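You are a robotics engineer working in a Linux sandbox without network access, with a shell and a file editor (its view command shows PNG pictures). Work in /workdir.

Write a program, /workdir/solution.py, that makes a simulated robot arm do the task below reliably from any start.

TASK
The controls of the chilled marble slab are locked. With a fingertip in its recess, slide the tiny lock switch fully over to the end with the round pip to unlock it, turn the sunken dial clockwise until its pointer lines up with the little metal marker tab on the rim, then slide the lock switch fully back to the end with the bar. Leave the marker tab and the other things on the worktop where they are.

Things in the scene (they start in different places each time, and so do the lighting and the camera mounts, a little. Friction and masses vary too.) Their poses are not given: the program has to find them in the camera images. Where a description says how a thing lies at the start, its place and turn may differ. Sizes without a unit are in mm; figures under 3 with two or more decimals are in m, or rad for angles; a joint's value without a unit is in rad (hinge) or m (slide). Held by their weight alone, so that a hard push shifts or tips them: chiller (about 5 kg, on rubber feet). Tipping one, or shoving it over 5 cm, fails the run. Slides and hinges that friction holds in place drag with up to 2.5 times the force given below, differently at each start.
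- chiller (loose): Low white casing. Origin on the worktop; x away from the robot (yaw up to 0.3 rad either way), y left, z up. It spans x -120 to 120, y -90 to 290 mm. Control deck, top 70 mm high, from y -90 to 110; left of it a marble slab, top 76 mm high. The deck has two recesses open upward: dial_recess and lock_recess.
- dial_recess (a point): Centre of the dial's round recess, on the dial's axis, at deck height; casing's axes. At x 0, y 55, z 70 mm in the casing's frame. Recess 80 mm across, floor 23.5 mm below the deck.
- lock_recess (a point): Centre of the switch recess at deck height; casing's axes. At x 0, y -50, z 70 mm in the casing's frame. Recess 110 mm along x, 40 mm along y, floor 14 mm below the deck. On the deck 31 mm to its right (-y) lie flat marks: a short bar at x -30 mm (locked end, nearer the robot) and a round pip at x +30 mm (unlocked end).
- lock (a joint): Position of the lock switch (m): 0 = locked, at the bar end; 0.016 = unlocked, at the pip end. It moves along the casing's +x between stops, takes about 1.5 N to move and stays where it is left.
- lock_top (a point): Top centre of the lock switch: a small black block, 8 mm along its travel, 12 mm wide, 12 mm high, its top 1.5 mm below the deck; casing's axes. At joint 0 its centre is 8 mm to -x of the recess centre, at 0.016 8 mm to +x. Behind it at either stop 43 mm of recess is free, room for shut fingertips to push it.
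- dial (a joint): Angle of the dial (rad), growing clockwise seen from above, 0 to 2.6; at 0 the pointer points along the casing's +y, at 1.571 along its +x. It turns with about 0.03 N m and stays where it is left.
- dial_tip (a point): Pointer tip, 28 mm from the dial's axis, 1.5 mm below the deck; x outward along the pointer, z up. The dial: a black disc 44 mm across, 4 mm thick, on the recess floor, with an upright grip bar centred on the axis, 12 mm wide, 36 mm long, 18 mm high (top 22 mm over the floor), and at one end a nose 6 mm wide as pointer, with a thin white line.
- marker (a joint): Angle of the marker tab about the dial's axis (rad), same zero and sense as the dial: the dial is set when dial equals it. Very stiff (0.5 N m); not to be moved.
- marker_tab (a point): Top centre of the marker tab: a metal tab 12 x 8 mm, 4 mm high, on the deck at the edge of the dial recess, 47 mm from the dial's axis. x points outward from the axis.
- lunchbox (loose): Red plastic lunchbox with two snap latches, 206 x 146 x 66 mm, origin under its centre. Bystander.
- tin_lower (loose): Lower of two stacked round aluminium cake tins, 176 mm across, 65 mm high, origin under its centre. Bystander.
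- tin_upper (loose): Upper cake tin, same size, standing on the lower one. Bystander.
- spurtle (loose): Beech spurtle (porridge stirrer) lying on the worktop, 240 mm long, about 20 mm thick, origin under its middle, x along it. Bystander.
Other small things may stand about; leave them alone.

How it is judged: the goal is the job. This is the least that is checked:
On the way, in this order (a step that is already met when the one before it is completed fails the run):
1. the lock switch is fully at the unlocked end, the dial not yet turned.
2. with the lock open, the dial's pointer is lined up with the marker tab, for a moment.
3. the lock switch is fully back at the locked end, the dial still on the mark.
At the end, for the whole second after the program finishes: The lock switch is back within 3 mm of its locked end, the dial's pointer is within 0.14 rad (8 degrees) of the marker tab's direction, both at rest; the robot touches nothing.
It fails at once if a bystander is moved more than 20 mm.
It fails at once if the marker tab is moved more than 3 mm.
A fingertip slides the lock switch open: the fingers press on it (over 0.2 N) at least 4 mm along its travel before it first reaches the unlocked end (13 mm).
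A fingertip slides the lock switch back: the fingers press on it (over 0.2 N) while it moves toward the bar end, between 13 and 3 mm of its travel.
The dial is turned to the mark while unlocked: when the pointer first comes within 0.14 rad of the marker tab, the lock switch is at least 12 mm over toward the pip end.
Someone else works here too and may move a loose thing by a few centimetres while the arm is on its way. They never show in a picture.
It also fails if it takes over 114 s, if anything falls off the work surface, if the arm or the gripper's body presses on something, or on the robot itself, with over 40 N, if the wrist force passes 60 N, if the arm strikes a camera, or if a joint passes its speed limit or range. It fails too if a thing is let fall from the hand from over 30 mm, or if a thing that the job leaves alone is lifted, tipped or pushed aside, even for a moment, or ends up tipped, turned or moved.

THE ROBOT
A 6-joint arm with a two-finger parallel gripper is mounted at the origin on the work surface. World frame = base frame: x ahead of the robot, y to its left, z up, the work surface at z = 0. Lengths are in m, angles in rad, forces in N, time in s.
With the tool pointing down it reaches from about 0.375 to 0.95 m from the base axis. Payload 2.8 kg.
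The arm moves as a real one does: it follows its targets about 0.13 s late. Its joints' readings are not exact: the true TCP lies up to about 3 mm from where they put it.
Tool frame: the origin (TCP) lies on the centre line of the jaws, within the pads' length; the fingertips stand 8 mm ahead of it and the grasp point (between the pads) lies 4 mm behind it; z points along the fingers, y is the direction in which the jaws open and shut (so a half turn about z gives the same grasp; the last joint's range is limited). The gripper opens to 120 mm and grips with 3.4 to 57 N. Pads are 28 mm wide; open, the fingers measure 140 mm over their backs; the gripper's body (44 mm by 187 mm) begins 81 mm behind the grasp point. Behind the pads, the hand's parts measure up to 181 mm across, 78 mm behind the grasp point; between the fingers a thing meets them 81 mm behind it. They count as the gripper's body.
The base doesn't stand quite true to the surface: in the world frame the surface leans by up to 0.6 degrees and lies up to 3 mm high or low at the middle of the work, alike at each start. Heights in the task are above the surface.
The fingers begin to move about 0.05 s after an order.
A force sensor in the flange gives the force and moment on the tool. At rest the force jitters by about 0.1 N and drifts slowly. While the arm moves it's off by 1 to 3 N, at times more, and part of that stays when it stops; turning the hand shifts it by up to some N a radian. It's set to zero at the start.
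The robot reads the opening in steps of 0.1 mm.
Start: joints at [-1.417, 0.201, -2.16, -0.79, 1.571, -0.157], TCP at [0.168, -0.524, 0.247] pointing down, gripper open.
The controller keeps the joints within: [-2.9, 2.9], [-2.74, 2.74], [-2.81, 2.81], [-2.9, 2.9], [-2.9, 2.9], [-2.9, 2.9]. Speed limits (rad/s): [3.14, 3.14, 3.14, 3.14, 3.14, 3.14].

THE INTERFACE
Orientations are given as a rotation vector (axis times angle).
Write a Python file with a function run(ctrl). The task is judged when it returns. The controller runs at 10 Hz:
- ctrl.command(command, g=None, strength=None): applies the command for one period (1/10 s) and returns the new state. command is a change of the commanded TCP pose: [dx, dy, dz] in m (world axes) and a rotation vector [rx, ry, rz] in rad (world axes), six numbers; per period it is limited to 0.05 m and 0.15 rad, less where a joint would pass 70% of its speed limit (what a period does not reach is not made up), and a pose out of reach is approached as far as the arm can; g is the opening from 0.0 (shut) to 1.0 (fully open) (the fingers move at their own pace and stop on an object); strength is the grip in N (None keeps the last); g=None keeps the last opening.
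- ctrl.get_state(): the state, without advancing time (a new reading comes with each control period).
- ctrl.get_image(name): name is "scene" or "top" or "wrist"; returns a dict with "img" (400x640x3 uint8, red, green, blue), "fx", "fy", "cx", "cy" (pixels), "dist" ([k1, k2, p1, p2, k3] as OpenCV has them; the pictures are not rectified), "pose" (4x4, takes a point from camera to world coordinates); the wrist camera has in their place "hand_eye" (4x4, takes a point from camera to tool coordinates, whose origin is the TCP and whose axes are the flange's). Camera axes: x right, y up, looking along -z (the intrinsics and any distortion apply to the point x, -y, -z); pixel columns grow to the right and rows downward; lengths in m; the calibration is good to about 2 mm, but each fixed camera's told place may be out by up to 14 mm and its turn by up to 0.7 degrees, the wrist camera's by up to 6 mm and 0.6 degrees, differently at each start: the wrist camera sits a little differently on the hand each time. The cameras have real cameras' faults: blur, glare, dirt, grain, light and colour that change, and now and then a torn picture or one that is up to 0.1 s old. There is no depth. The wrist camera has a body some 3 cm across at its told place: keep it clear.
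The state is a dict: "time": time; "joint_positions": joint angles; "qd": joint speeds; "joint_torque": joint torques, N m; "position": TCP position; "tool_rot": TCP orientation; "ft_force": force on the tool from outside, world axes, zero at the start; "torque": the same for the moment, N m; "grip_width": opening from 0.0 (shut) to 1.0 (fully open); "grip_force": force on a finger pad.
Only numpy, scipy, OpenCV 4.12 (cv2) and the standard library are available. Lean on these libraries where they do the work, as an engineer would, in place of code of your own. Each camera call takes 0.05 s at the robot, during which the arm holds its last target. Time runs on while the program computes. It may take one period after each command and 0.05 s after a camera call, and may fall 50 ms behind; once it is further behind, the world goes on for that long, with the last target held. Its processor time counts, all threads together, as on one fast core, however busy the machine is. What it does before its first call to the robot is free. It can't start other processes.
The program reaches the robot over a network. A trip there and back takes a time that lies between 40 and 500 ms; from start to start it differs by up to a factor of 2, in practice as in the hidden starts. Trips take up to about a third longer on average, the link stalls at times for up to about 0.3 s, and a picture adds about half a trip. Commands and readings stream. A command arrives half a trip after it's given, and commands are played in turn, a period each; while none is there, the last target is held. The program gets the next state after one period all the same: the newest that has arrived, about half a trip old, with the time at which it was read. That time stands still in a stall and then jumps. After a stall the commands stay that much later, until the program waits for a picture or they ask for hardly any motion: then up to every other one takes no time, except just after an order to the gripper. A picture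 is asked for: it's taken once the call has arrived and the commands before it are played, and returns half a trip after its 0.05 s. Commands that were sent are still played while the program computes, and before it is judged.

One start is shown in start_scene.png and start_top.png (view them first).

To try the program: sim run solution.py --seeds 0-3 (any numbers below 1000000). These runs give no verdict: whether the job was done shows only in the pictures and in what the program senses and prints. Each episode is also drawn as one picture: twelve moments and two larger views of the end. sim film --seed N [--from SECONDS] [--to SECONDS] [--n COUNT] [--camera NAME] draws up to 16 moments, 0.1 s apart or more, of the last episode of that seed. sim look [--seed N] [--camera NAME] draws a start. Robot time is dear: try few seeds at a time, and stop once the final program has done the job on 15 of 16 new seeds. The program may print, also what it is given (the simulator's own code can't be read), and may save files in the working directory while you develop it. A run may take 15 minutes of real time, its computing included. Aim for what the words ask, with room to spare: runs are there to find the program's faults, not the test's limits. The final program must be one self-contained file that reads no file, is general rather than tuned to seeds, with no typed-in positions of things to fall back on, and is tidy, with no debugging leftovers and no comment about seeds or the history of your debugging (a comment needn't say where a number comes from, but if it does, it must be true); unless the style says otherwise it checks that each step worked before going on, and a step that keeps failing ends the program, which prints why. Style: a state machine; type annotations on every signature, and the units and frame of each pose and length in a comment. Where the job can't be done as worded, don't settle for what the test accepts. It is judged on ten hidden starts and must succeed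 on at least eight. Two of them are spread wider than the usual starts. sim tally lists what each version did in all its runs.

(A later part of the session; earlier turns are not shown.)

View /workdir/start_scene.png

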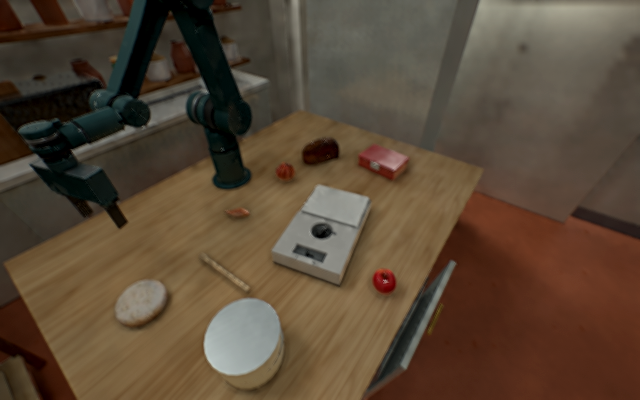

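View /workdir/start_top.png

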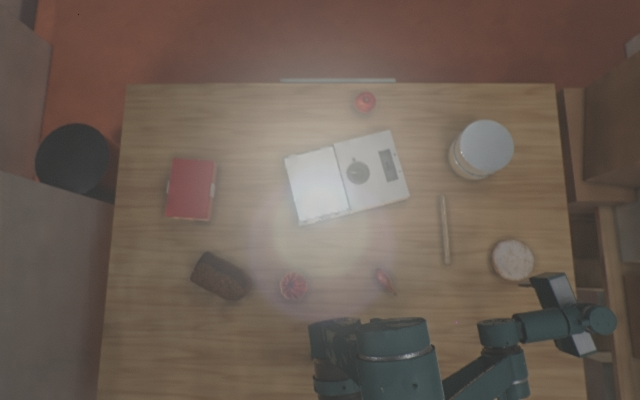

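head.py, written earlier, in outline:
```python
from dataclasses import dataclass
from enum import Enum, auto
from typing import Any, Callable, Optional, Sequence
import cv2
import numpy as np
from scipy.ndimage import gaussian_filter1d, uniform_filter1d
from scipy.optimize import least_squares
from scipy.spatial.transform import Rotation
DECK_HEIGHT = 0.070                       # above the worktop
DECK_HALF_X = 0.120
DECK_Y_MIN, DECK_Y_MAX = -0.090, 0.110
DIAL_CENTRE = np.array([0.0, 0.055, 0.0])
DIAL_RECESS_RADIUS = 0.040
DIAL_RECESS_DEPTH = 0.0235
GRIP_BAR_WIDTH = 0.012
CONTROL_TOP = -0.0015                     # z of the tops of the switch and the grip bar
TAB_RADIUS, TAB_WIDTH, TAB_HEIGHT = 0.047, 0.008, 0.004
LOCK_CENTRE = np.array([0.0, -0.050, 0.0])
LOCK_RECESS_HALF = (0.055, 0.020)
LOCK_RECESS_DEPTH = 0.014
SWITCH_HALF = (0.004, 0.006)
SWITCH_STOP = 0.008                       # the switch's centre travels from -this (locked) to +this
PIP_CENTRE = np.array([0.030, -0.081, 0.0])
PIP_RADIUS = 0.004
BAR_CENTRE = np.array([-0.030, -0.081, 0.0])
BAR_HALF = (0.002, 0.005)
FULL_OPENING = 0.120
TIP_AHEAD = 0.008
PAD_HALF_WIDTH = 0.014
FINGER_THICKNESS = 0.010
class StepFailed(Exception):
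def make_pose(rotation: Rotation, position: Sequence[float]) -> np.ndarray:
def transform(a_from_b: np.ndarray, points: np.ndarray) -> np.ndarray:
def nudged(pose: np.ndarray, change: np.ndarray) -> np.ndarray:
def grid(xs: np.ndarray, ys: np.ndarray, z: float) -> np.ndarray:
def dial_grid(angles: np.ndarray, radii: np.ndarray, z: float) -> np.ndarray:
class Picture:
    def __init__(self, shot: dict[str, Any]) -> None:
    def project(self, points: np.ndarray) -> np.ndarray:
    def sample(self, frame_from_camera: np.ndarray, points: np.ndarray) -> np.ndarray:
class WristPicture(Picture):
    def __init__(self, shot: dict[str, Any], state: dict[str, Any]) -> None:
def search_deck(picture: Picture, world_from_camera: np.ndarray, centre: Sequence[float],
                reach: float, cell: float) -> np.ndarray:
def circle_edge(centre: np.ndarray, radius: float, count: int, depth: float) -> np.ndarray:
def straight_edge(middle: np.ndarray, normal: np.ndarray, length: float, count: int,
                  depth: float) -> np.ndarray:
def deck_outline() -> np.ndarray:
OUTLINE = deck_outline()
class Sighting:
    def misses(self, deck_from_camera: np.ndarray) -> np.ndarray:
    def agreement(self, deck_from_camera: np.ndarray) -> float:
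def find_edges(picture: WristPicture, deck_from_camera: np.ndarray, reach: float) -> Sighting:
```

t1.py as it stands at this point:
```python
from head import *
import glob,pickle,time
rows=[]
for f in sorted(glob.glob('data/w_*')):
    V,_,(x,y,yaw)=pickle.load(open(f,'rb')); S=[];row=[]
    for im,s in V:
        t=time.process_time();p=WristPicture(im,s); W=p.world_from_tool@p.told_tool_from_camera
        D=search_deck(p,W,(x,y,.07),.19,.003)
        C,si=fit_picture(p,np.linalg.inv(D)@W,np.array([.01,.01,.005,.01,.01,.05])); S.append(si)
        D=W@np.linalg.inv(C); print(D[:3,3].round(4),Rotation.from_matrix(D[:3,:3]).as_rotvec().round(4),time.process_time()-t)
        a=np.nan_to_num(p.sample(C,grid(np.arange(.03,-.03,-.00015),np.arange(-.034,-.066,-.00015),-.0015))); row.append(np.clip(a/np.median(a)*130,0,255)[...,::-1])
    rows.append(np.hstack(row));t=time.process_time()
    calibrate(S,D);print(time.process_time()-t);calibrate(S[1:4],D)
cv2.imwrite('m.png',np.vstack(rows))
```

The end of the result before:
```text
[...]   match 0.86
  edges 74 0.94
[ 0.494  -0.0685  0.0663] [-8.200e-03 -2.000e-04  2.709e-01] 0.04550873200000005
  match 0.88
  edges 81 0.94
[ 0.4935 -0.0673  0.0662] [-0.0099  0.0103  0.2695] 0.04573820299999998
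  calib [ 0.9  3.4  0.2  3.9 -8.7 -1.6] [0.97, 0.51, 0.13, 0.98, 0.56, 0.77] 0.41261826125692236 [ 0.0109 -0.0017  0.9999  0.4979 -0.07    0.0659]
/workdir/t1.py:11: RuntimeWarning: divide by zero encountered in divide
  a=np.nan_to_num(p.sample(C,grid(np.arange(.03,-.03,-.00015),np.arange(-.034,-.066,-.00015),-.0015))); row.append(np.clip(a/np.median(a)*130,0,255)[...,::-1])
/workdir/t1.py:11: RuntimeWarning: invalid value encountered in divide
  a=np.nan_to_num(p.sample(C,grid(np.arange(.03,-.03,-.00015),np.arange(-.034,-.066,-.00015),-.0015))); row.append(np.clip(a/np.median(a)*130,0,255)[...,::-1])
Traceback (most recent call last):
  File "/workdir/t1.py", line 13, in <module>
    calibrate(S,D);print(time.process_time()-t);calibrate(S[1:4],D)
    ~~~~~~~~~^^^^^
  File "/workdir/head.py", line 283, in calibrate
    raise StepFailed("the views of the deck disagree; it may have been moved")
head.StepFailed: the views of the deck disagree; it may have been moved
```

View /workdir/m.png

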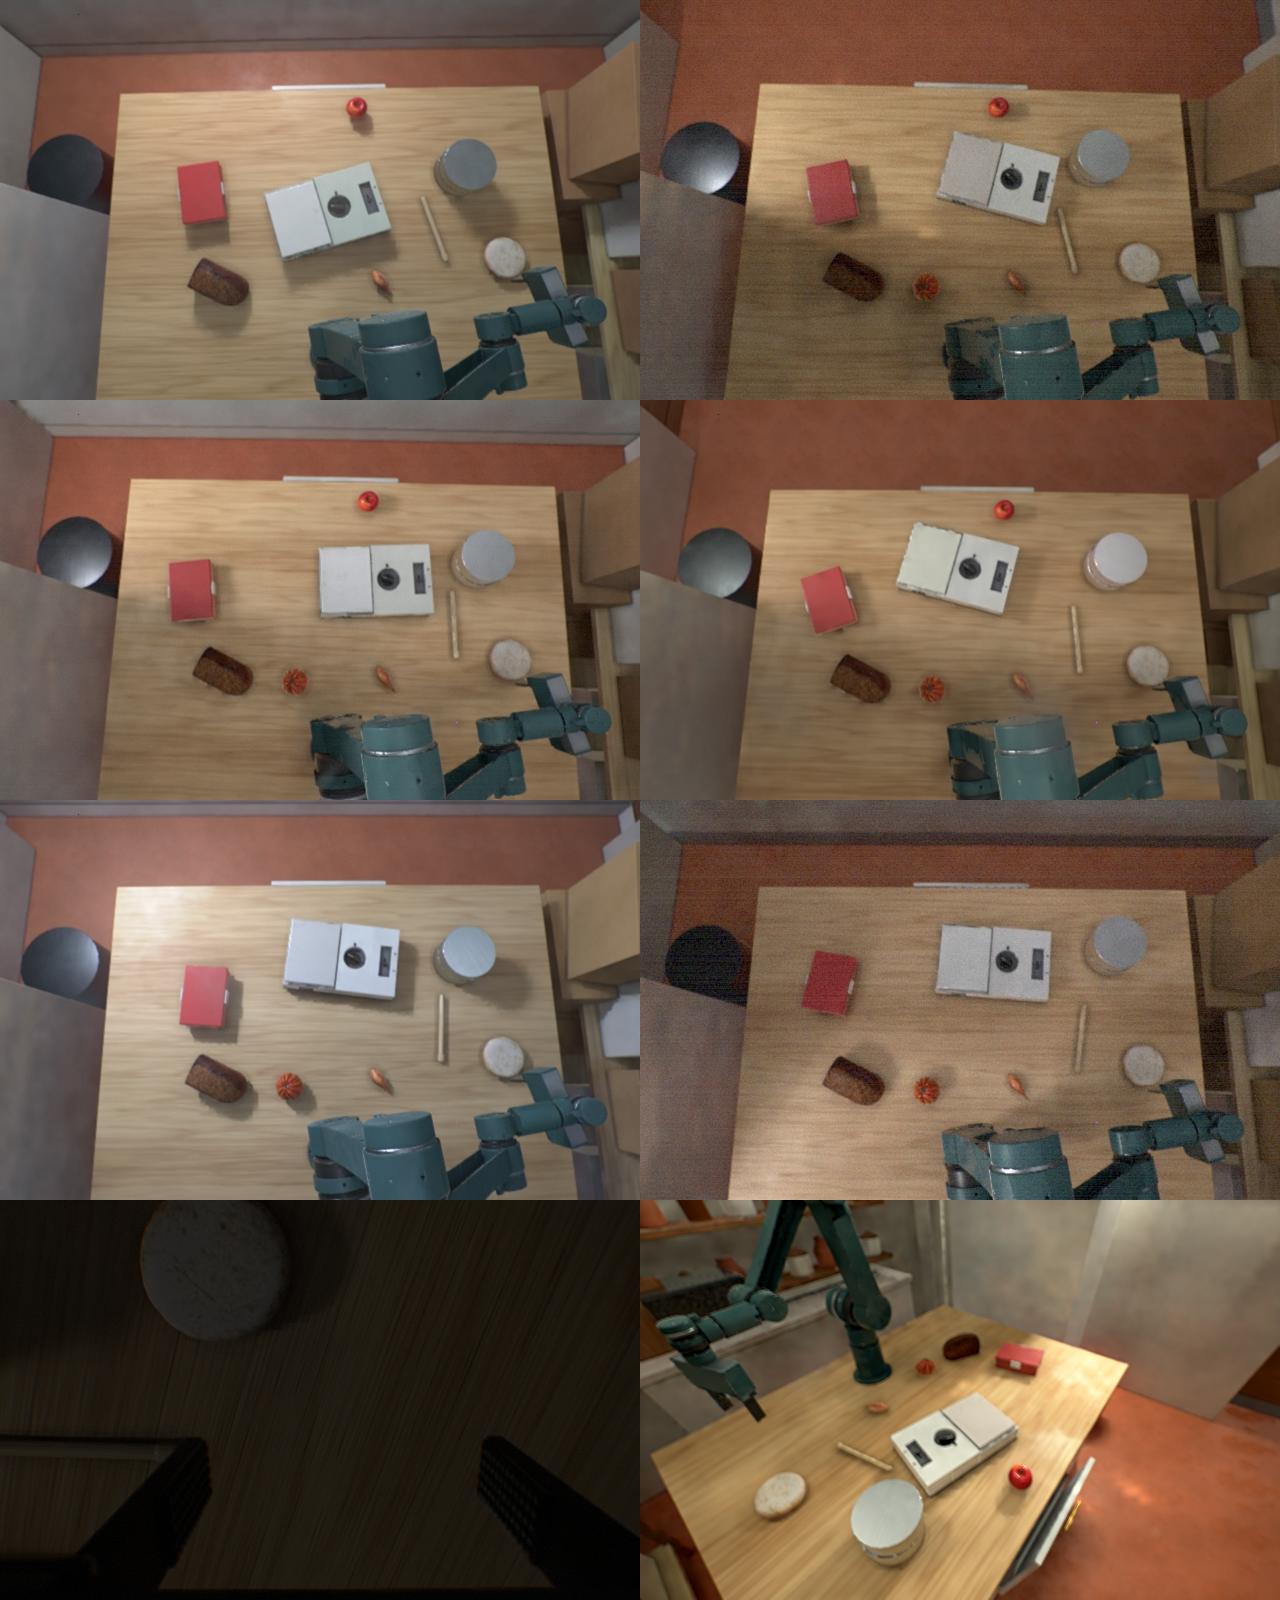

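```bash
cd /workdir; cat > t1.py <<'E'
from head import *
import glob,pickle,time
np.set_printoptions(precision=2,suppress=True,linewidth=150)
def slack(S,D):
    told=S[0].picture.told_tool_from_camera;n=len(S)
    def m(c):
        return np.concatenate([s.misses(nudged(np.eye(4),np.r_[c[12+3*i:15+3*i],0,0,0])@camera_over_deck(nudged(D,c[:6]),s.picture,nudged(told,c[6:12]))) for i,s in enumerate(S)])
    c=robust_fit(m,np.r_[np.repeat([.02,.03,.004,.007],3),[.001]*3*n],.001)
    print('HE',c[6:12]*1e3,'res',np.median(abs(m(c)))*1e3,nudged(D,c[:6])[:3,2:].T.ravel()*1e3);print(c[12:].reshape(-1,3).T*1e3)
if __name__=='__main__':
  rows=[];tips=[]
  for f in sorted(glob.glob('data/w_*')):
    V,_,(x,y,yaw)=pickle.load(open(f,'rb')); S=[];row=[]
    for im,s in V:
        t=time.process_time();p=WristPicture(im,s); W=p.world_from_tool@p.told_tool_from_camera
        D=search_deck(p,W,(x,y,.07),.19,.003)
        C,si=fit_picture(p,np.linalg.inv(D)@W,np.array([.01,.01,.005,.01,.01,.05])); S.append(si)
        D=W@np.linalg.inv(C); print(D[:3,3]*1e3,Rotation.from_matrix(D[:3,:3]).as_rotvec()*1e3,np.median(abs(si.misses(C)))*1e3)
        a=Picture(im).sample(C,grid(np.arange(.03,-.03,-.00015),np.arange(-.034,-.066,-.00015),-.0015)); row.append(np.clip(a/np.median(a)*130,0,255)[...,::-1])
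    rows.append(np.hstack(row))
    slack(S,D)
  cv2.imwrite('m.png',np.vstack(rows))
E
python3 t1.py | grep -v -e match -e edges
```

View /workdir/m.png

```text
[492.33 -67.11  66.18] [ -0.49   9.34 269.87] 0.10428978202174644
[492.2  -66.93  66.32] [  0.17   9.06 269.28] 0.10679878303435608
[495.86 -76.23  67.89] [  9.69   9.54 269.58] 0.07762096532020271
[499.36 -65.26  65.92] [  6.69   1.11 271.56] 0.10218019662225353
[494.   -68.5   66.33] [ -8.23  -0.21 270.9 ] 0.10838573260781698
[493.52 -67.29  66.19] [ -9.93  10.27 269.51] 0.13331177404825312
HE [ 3.24  3.43  0.86  2.98 -1.05  0.61] res 0.16267577640842468 [  5.2   -0.14 999.99 497.95 -70.04  66.66]
[[ 0.15  0.47  0.07  0.74 -0.77 -0.66]
 [-0.62 -0.9   0.96 -0.07  0.93 -0.29]
 [ 0.54  0.49 -1.13  0.88 -0.62 -0.16]]
[ 561.41 -187.68   64.59] [  -7.72    9.46 -249.79] 0.14474723494113662
[ 561.23 -187.45   64.21] [  -6.63    9.49 -251.77] 0.16152743556002866
[ 567.57 -194.41   65.12] [   5.39    6.94 -253.46] 0.03055027441578595
[ 566.7  -181.65   64.36] [   6.64   15.22 -250.07] 0.10519687463457494
[ 561.64 -187.54   64.11] [  -2.48   10.71 -252.59] 0.1264356801393418
[ 562.3  -187.74   65.14] [  -1.94   10.36 -251.33] 0.10093195835100444
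HE [-0.35  4.81  1.32  2.56  4.82  1.45] res 0.13636299658038983 [   9.21   -2.74  999.95  567.42 -187.59   64.5 ]
[[-0.08  0.33 -0.2   0.53  0.02 -0.61]
 [-0.44 -0.2   0.68  0.03 -0.06 -0.  ]
 [ 0.05  0.19 -0.68  0.38  0.39 -0.32]]
[ 606.19 -124.37   67.24] [   1.8     6.87 -287.71] 0.09348271643335251
[ 606.35 -124.65   67.24] [   5.62    9.05 -288.26] 0.09054795608673394
[ 610.56 -130.12   67.54] [   7.35   15.05 -291.49] 0.06767600602202231
[ 611.1  -121.27   67.83] [   9.44    4.19 -289.05] 0.09967185040284793
[ 606.56 -124.7    66.9 ] [   8.21    9.61 -288.14] 0.12760902785042336
[ 607.28 -125.26   68.  ] [   9.1     9.67 -288.37] 0.09800606441219602
HE [-0.95  3.17  0.88  3.55 -1.02 -0.31] res 0.0969699016402005 [   5.81   -7.63  999.95  610.78 -125.44   67.31]
[[ 0.18  0.27 -0.24  0.21  0.2  -0.63]
 [-0.21 -0.12  0.29  0.1  -0.22  0.16]
 [-0.01  0.13 -0.06 -0.27  0.55 -0.34]]
[ WARN:0@1.243] global loadsave.cpp:1063 imwrite_ Unsupported depth image for selected encoder is fallbacked to CV_8U.
```

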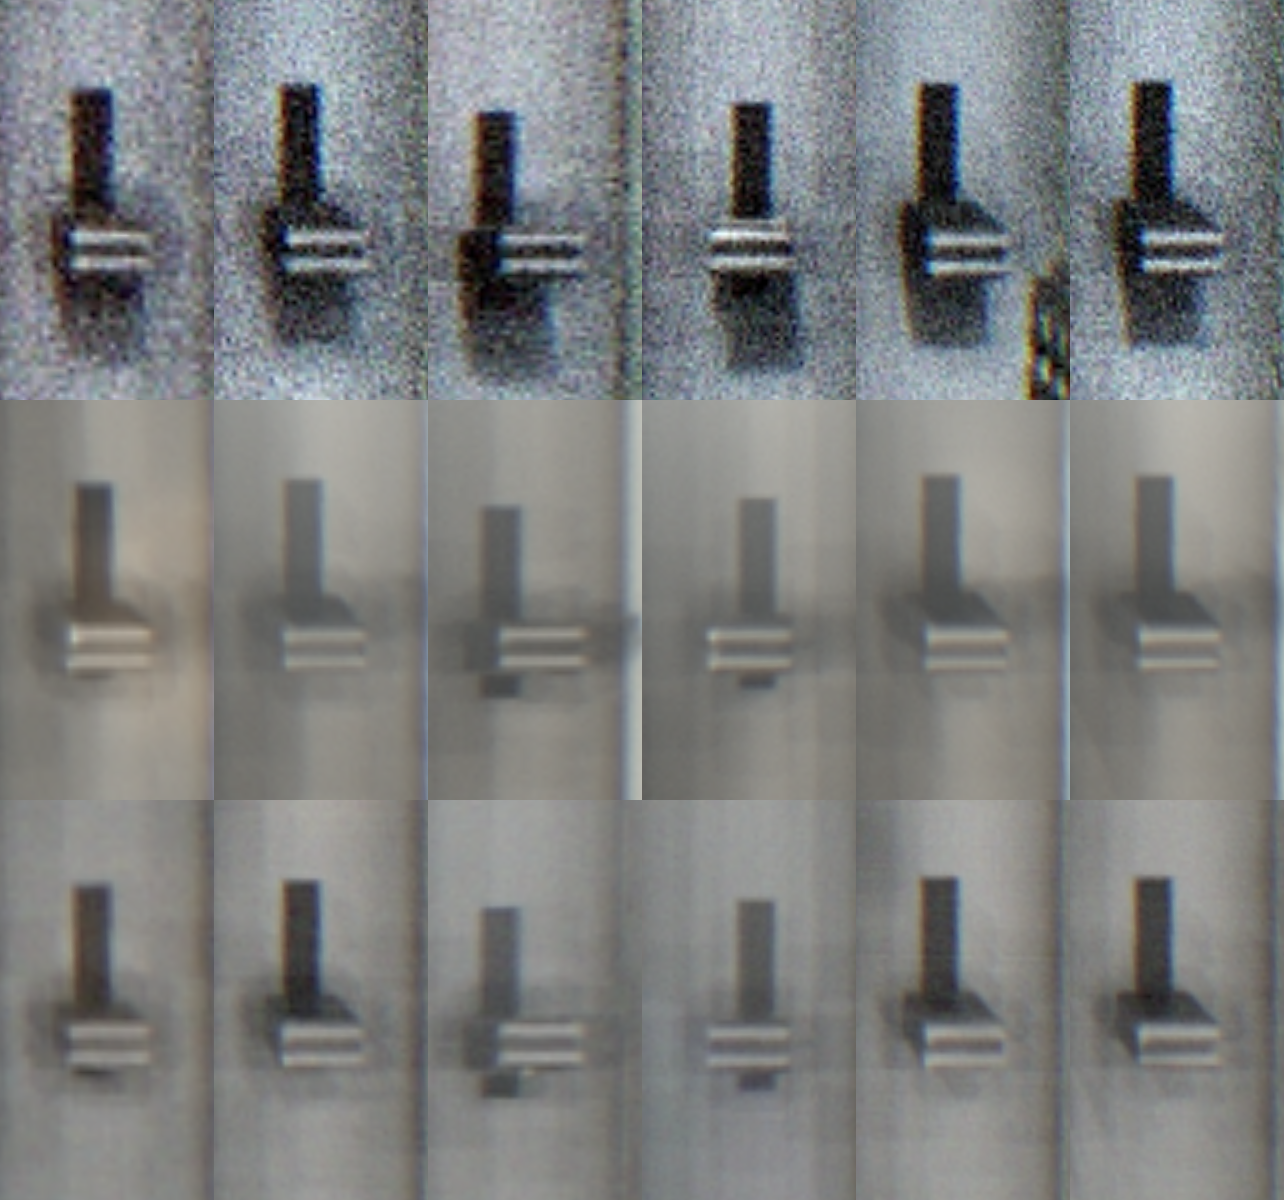

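```bash
cd /workdir; cat > t2.py <<'E'
from head import *
import glob,pickle,time
np.set_printoptions(precision=2,suppress=True,linewidth=150)
V,L,_=pickle.load(open(sorted(glob.glob('data/w_*'))[0],'rb'))
for p,r,s in L[18:50]+L[-30:]: print(round(s['time'],2),p*1e3,(s['position']-p)*1e3,s['ft_force'],abs(s['qd']).max().round(3),round(s['grip_width']*120,1),s['grip_force'])
for ch in range(3):
  G={}
  for f in sorted(glob.glob('data/w_*')):
    V,_,(x,y,yaw)=pickle.load(open(f,'rb'))
    for im,s in V:
        p=WristPicture(im,s); W=p.world_from_tool@p.told_tool_from_camera
        D=search_deck(p,W,(x,y,.07),.19,.003)
        C,si=fit_picture(p,np.linalg.inv(D)@W,np.array([.01,.01,.005,.01,.01,.05]))
        p.pixels[...,2]=p.pixels[...,ch]; si=find_edges(p,C,.002)
        for P,n,m in zip(si.points,si.normals,si.misses(C)):
            k='dial' if np.linalg.norm(P-DIAL_CENTRE)<.041 else 'pip' if np.linalg.norm(P-PIP_CENTRE)<.005 else 'bar' if np.linalg.norm(P-BAR_CENTRE)<.005 else 'lock' if abs(P[1]+.05)<.021 and abs(P[0])<.06 else 'out'
            i=abs(n).argmax();G.setdefault(k+'+-'[int(n[i]<0)]+'xy'[i],[]).append(m*1e3)
  print(ch,{k:round(float(np.median(v)),2) for k,v in sorted(G.items())})
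E
python3 t2.py | grep -v -e match -e edges
```

```text
2.48 [462.33 -87.9  249.63] [-138.31 -208.71    1.33] [ 2.76  3.23 -0.32] 0.81 120.0 0.0
2.54 [473.09 -72.02 249.79] [-136.8  -206.85    1.6 ] [1.85 4.5  0.46] 0.829 120.0 0.0
2.6 [481.16 -60.1  249.9 ] [-132.67 -201.1     1.85] [1.29 4.65 0.44] 0.841 120.0 0.0
2.7 [486.24 -52.6  249.97] [-117.25 -178.39    2.21] [2.26 3.09 1.13] 0.834 120.0 0.0
2.89 [488. -50. 250.] [ -84.93 -123.6     2.09] [1.   6.   0.28] 0.766 120.0 0.0
2.99 [488. -50. 250.] [-67.24 -97.36   2.59] [ 1.16  5.19 -0.39] 0.699 120.0 0.0
3.06 [488. -50. 250.] [-56.41 -80.99   2.68] [ 1.07  5.3  -0.44] 0.635 120.0 0.0
3.15 [488. -50. 250.] [-42.63 -60.39   2.88] [2.17 6.45 0.51] 0.552 120.0 0.0
3.29 [488. -50. 250.] [-24.49 -33.68   3.29] [ 2.09  7.24 -0.64] 0.423 120.0 0.0
4.2 [488. -50. 250.] [ 0.11 -1.47  1.1 ] [ 0.75  7.65 -0.51] 0.002 120.0 0.0
4.38 [488.   -50.   240.64] [ 0.14 -1.47 10.44] [ 0.77  7.85 -0.63] 0.003 120.0 0.0
4.47 [488.   -50.   218.32] [ 0.22 -1.   32.75] [ 0.81  7.42 -0.55] 0.009 120.0 0.0
4.57 [488.   -50.   191.68] [ 0.22 -0.91 59.39] [ 0.95  7.16 -0.56] 0.004 120.0 0.0
4.63 [488.   -50.   169.36] [ 0.23 -0.89 81.7 ] [ 0.98  7.14 -0.5 ] 0.001 120.0 0.0
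4.73 [488. -50. 160.] [ 0.23 -0.88 91.07] [ 0.76  6.95 -0.46] 0.005 120.0 0.0
4.83 [488. -50. 160.] [ 0.23 -0.87 91.07] [ 0.91  7.23 -0.43] 0.002 120.0 0.0
4.97 [488. -50. 160.] [ 1.94 -1.39 87.37] [0.81 6.59 0.47] 0.381 120.0 0.0
5.08 [488. -50. 160.] [ 4.95 -2.24 75.48] [0.84 6.92 1.58] 0.703 120.0 0.0
5.17 [488. -50. 160.] [ 3.82 -1.96 50.66] [1.68 6.02 0.41] 0.743 120.0 0.0
6.27 [488. -50. 160.] [ 0.31 -0.89  1.07] [0.46 7.25 0.3 ] 0.002 120.0 0.0
6.33 [488. -50. 160.] [ 0.28 -0.88  1.05] [0.34 7.51 0.23] 0.003 120.0 0.0
6.43 [488. -50. 160.] [ 0.26 -0.87  1.04] [0.63 7.54 0.43] 0.005 120.0 0.0
6.56 [488. -50. 160.] [ 0.24 -0.87  1.03] [0.74 7.02 0.28] 0.001 120.0 0.0
6.66 [488. -50. 160.] [ 0.24 -0.87  1.03] [0.5  7.26 0.2 ] 0.002 120.0 0.0
6.76 [488. -50. 160.] [ 0.23 -0.87  1.02] [0.56 7.38 0.4 ] 0.003 120.0 0.0
6.86 [488. -50. 160.] [ 0.23 -0.87  1.03] [0.66 7.5  0.32] 0.003 120.0 0.0
6.96 [488. -50. 160.] [ 0.22 -0.87  1.02] [1.11 7.64 0.66] 0.139 120.0 0.0
7.07 [488. -50. 160.] [ 0.23 -0.87  1.02] [1.66 6.25 0.2 ] 0.299 120.0 0.0
7.15 [488. -50. 160.] [ 0.23 -0.87  1.03] [1.08 8.06 0.24] 0.498 120.0 0.0
7.25 [488. -50. 160.] [ 0.23 -0.87  1.03] [ 0.36  7.55 -0.24] 0.717 120.0 0.0
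7.36 [488. -50. 160.] [ 0.23 -0.87  1.02] [-0.34  7.29  0.82] 0.883 120.0 0.0
7.46 [488. -50. 160.] [ 0.23 -0.87  1.03] [0.42 8.11 0.74] 0.966 120.0 0.0
15.53 [488.   -50.   133.44] [-2.   -0.49 22.39] [0.49 1.18 0.13] 0.594 120.0 0.0
15.63 [488.   -50.   130.37] [-1.88 -0.53 23.72] [ 0.52  0.25 -0.1 ] 0.857 120.0 0.0
15.77 [488.   -50.   127.54] [-1.93 -0.53 23.16] [ 1.3   2.33 -1.46] 1.07 120.0 0.0
15.81 [488.   -50.   125.05] [-1.93 -0.53 24.47] [ 2.1   1.9  -0.87] 1.128 120.0 0.0
15.9 [488.   -50.   122.96] [-1.94 -0.54 23.81] [ 1.51  2.37 -1.41] 1.21 120.0 0.0
16.05 [488.   -50.   121.37] [-1.93 -0.53 20.58] [ 1.89  2.94 -0.21] 1.286 120.0 0.0
16.15 [488.   -50.   120.36] [-1.93 -0.53 18.28] [ 1.68  3.53 -0.2 ] 1.3 120.0 0.0
16.23 [488. -50. 120.] [-1.93 -0.53 16.15] [ 1.68  4.21 -0.05] 1.283 120.0 0.0
16.32 [488. -50. 120.] [-1.94 -0.53 12.91] [2.66 5.31 0.25] 1.24 120.0 0.0
16.43 [488. -50. 120.] [-1.96 -0.53  9.81] [2.88 4.49 0.41] 1.162 120.0 0.0
16.53 [488. -50. 120.] [-1.97 -0.53  6.74] [ 1.41  6.43 -0.08] 1.045 120.0 0.0
16.63 [488. -50. 120.] [-1.98 -0.52  4.23] [ 1.88  6.79 -0.05] 0.903 120.0 0.0
17.67 [488. -50. 120.] [ 0.12 -0.98  0.9 ] [ 0.94  7.53 -0.06] 0.005 120.0 0.0
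17.72 [488. -50. 120.] [ 0.12 -1.06  0.92] [ 1.15  7.75 -0.29] 0.002 120.0 0.0
17.82 [488. -50. 120.] [ 0.14 -1.14  0.93] [ 0.98  7.8  -0.15] 0.004 120.0 0.0
17.93 [488. -50. 120.] [ 0.15 -1.18  0.95] [1.07 7.83 0.1 ] 0.005 120.0 0.0
18.07 [488. -50. 120.] [ 0.16 -1.2   0.96] [1.08 8.02 0.26] 0.003 120.0 0.0
18.18 [488. -50. 120.] [ 0.16 -1.2   0.97] [1.05 7.68 0.06] 0.004 120.0 0.0
18.27 [488. -50. 120.] [ 0.17 -1.2   0.97] [1.12 7.76 0.02] 0.002 120.0 0.0
18.38 [488. -50. 120.] [ 0.17 -1.2   0.97] [1.08 7.72 0.34] 0.004 110.3 0.0
18.48 [488. -50. 120.] [ 0.17 -1.2   0.97] [1.01 7.71 0.26] 0.001 84.5 0.0
18.57 [488. -50. 120.] [ 0.17 -1.2   0.97] [1.14 7.93 0.06] 0.002 56.2 0.0
18.68 [488. -50. 120.] [ 0.17 -1.2   0.97] [ 0.98  7.73 -0.07] 0.002 27.6 0.0
18.77 [488. -50. 120.] [ 0.17 -1.2   0.97] [1.03 7.61 0.04] 0.003 4.7 0.0
18.87 [488. -50. 120.] [ 0.17 -1.2   0.97] [1.17 7.59 0.17] 0.002 0.7 0.0
18.96 [488. -50. 120.] [ 0.17 -1.2   0.97] [1.3  7.52 0.1 ] 0.002 0.5 0.0
19.03 [488. -50. 120.] [ 0.17 -1.2   0.97] [0.95 7.38 0.3 ] 0.002 0.5 0.0
19.13 [488. -50. 120.] [ 0.17 -1.2   0.97] [1.22 7.66 0.22] 0.005 0.5 0.0
19.25 [488. -50. 120.] [ 0.17 -1.2   0.97] [1.12 7.38 0.45] 0.005 0.5 0.0
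20.38 [488. -50. 120.] [ 0.17 -1.2   0.97] [1.31 7.49 0.27] 0.003 0.5 0.0
0 {'bar+x': -0.6, 'bar-x': 0.35, 'dial+x': 0.3, 'dial+y': 0.1, 'dial-x': -0.0, 'dial-y': -0.4, 'lock+y': -0.5, 'lock-x': -0.8, 'lock-y': 0.4, 'out+x': 0.6, 'out-x': 0.8, 'out-y': 0.8, 'pip+x': 0.2, 'pip+y': -1.1, 'pip-x': -0.1, 'pip-y': 0.9}
1 {'bar+x': -0.4, 'bar-x': 0.2, 'dial+x': 0.4, 'dial+y': 0.1, 'dial-x': 0.0, 'dial-y': -0.2, 'lock+y': -0.2, 'lock-x': -0.6, 'lock-y': 0.1, 'out+x': 0.4, 'out-x': 0.6, 'out-y': 0.5, 'pip+x': 0.1, 'pip+y': -0.7, 'pip-x': -0.1, 'pip-y': 0.5}
2 {'bar+x': -0.2, 'bar-x': 0.0, 'dial+x': 0.5, 'dial+y': 0.1, 'dial-x': 0.1, 'dial-y': 0.1, 'lock+y': 0.1, 'lock-x': -0.4, 'lock-y': -0.1, 'out+x': -0.0, 'out-x': -0.0, 'out-y': 0.0, 'pip+x': 0.0, 'pip+y': -0.2, 'pip-x': -0.0, 'pip-y': 0.1}
```

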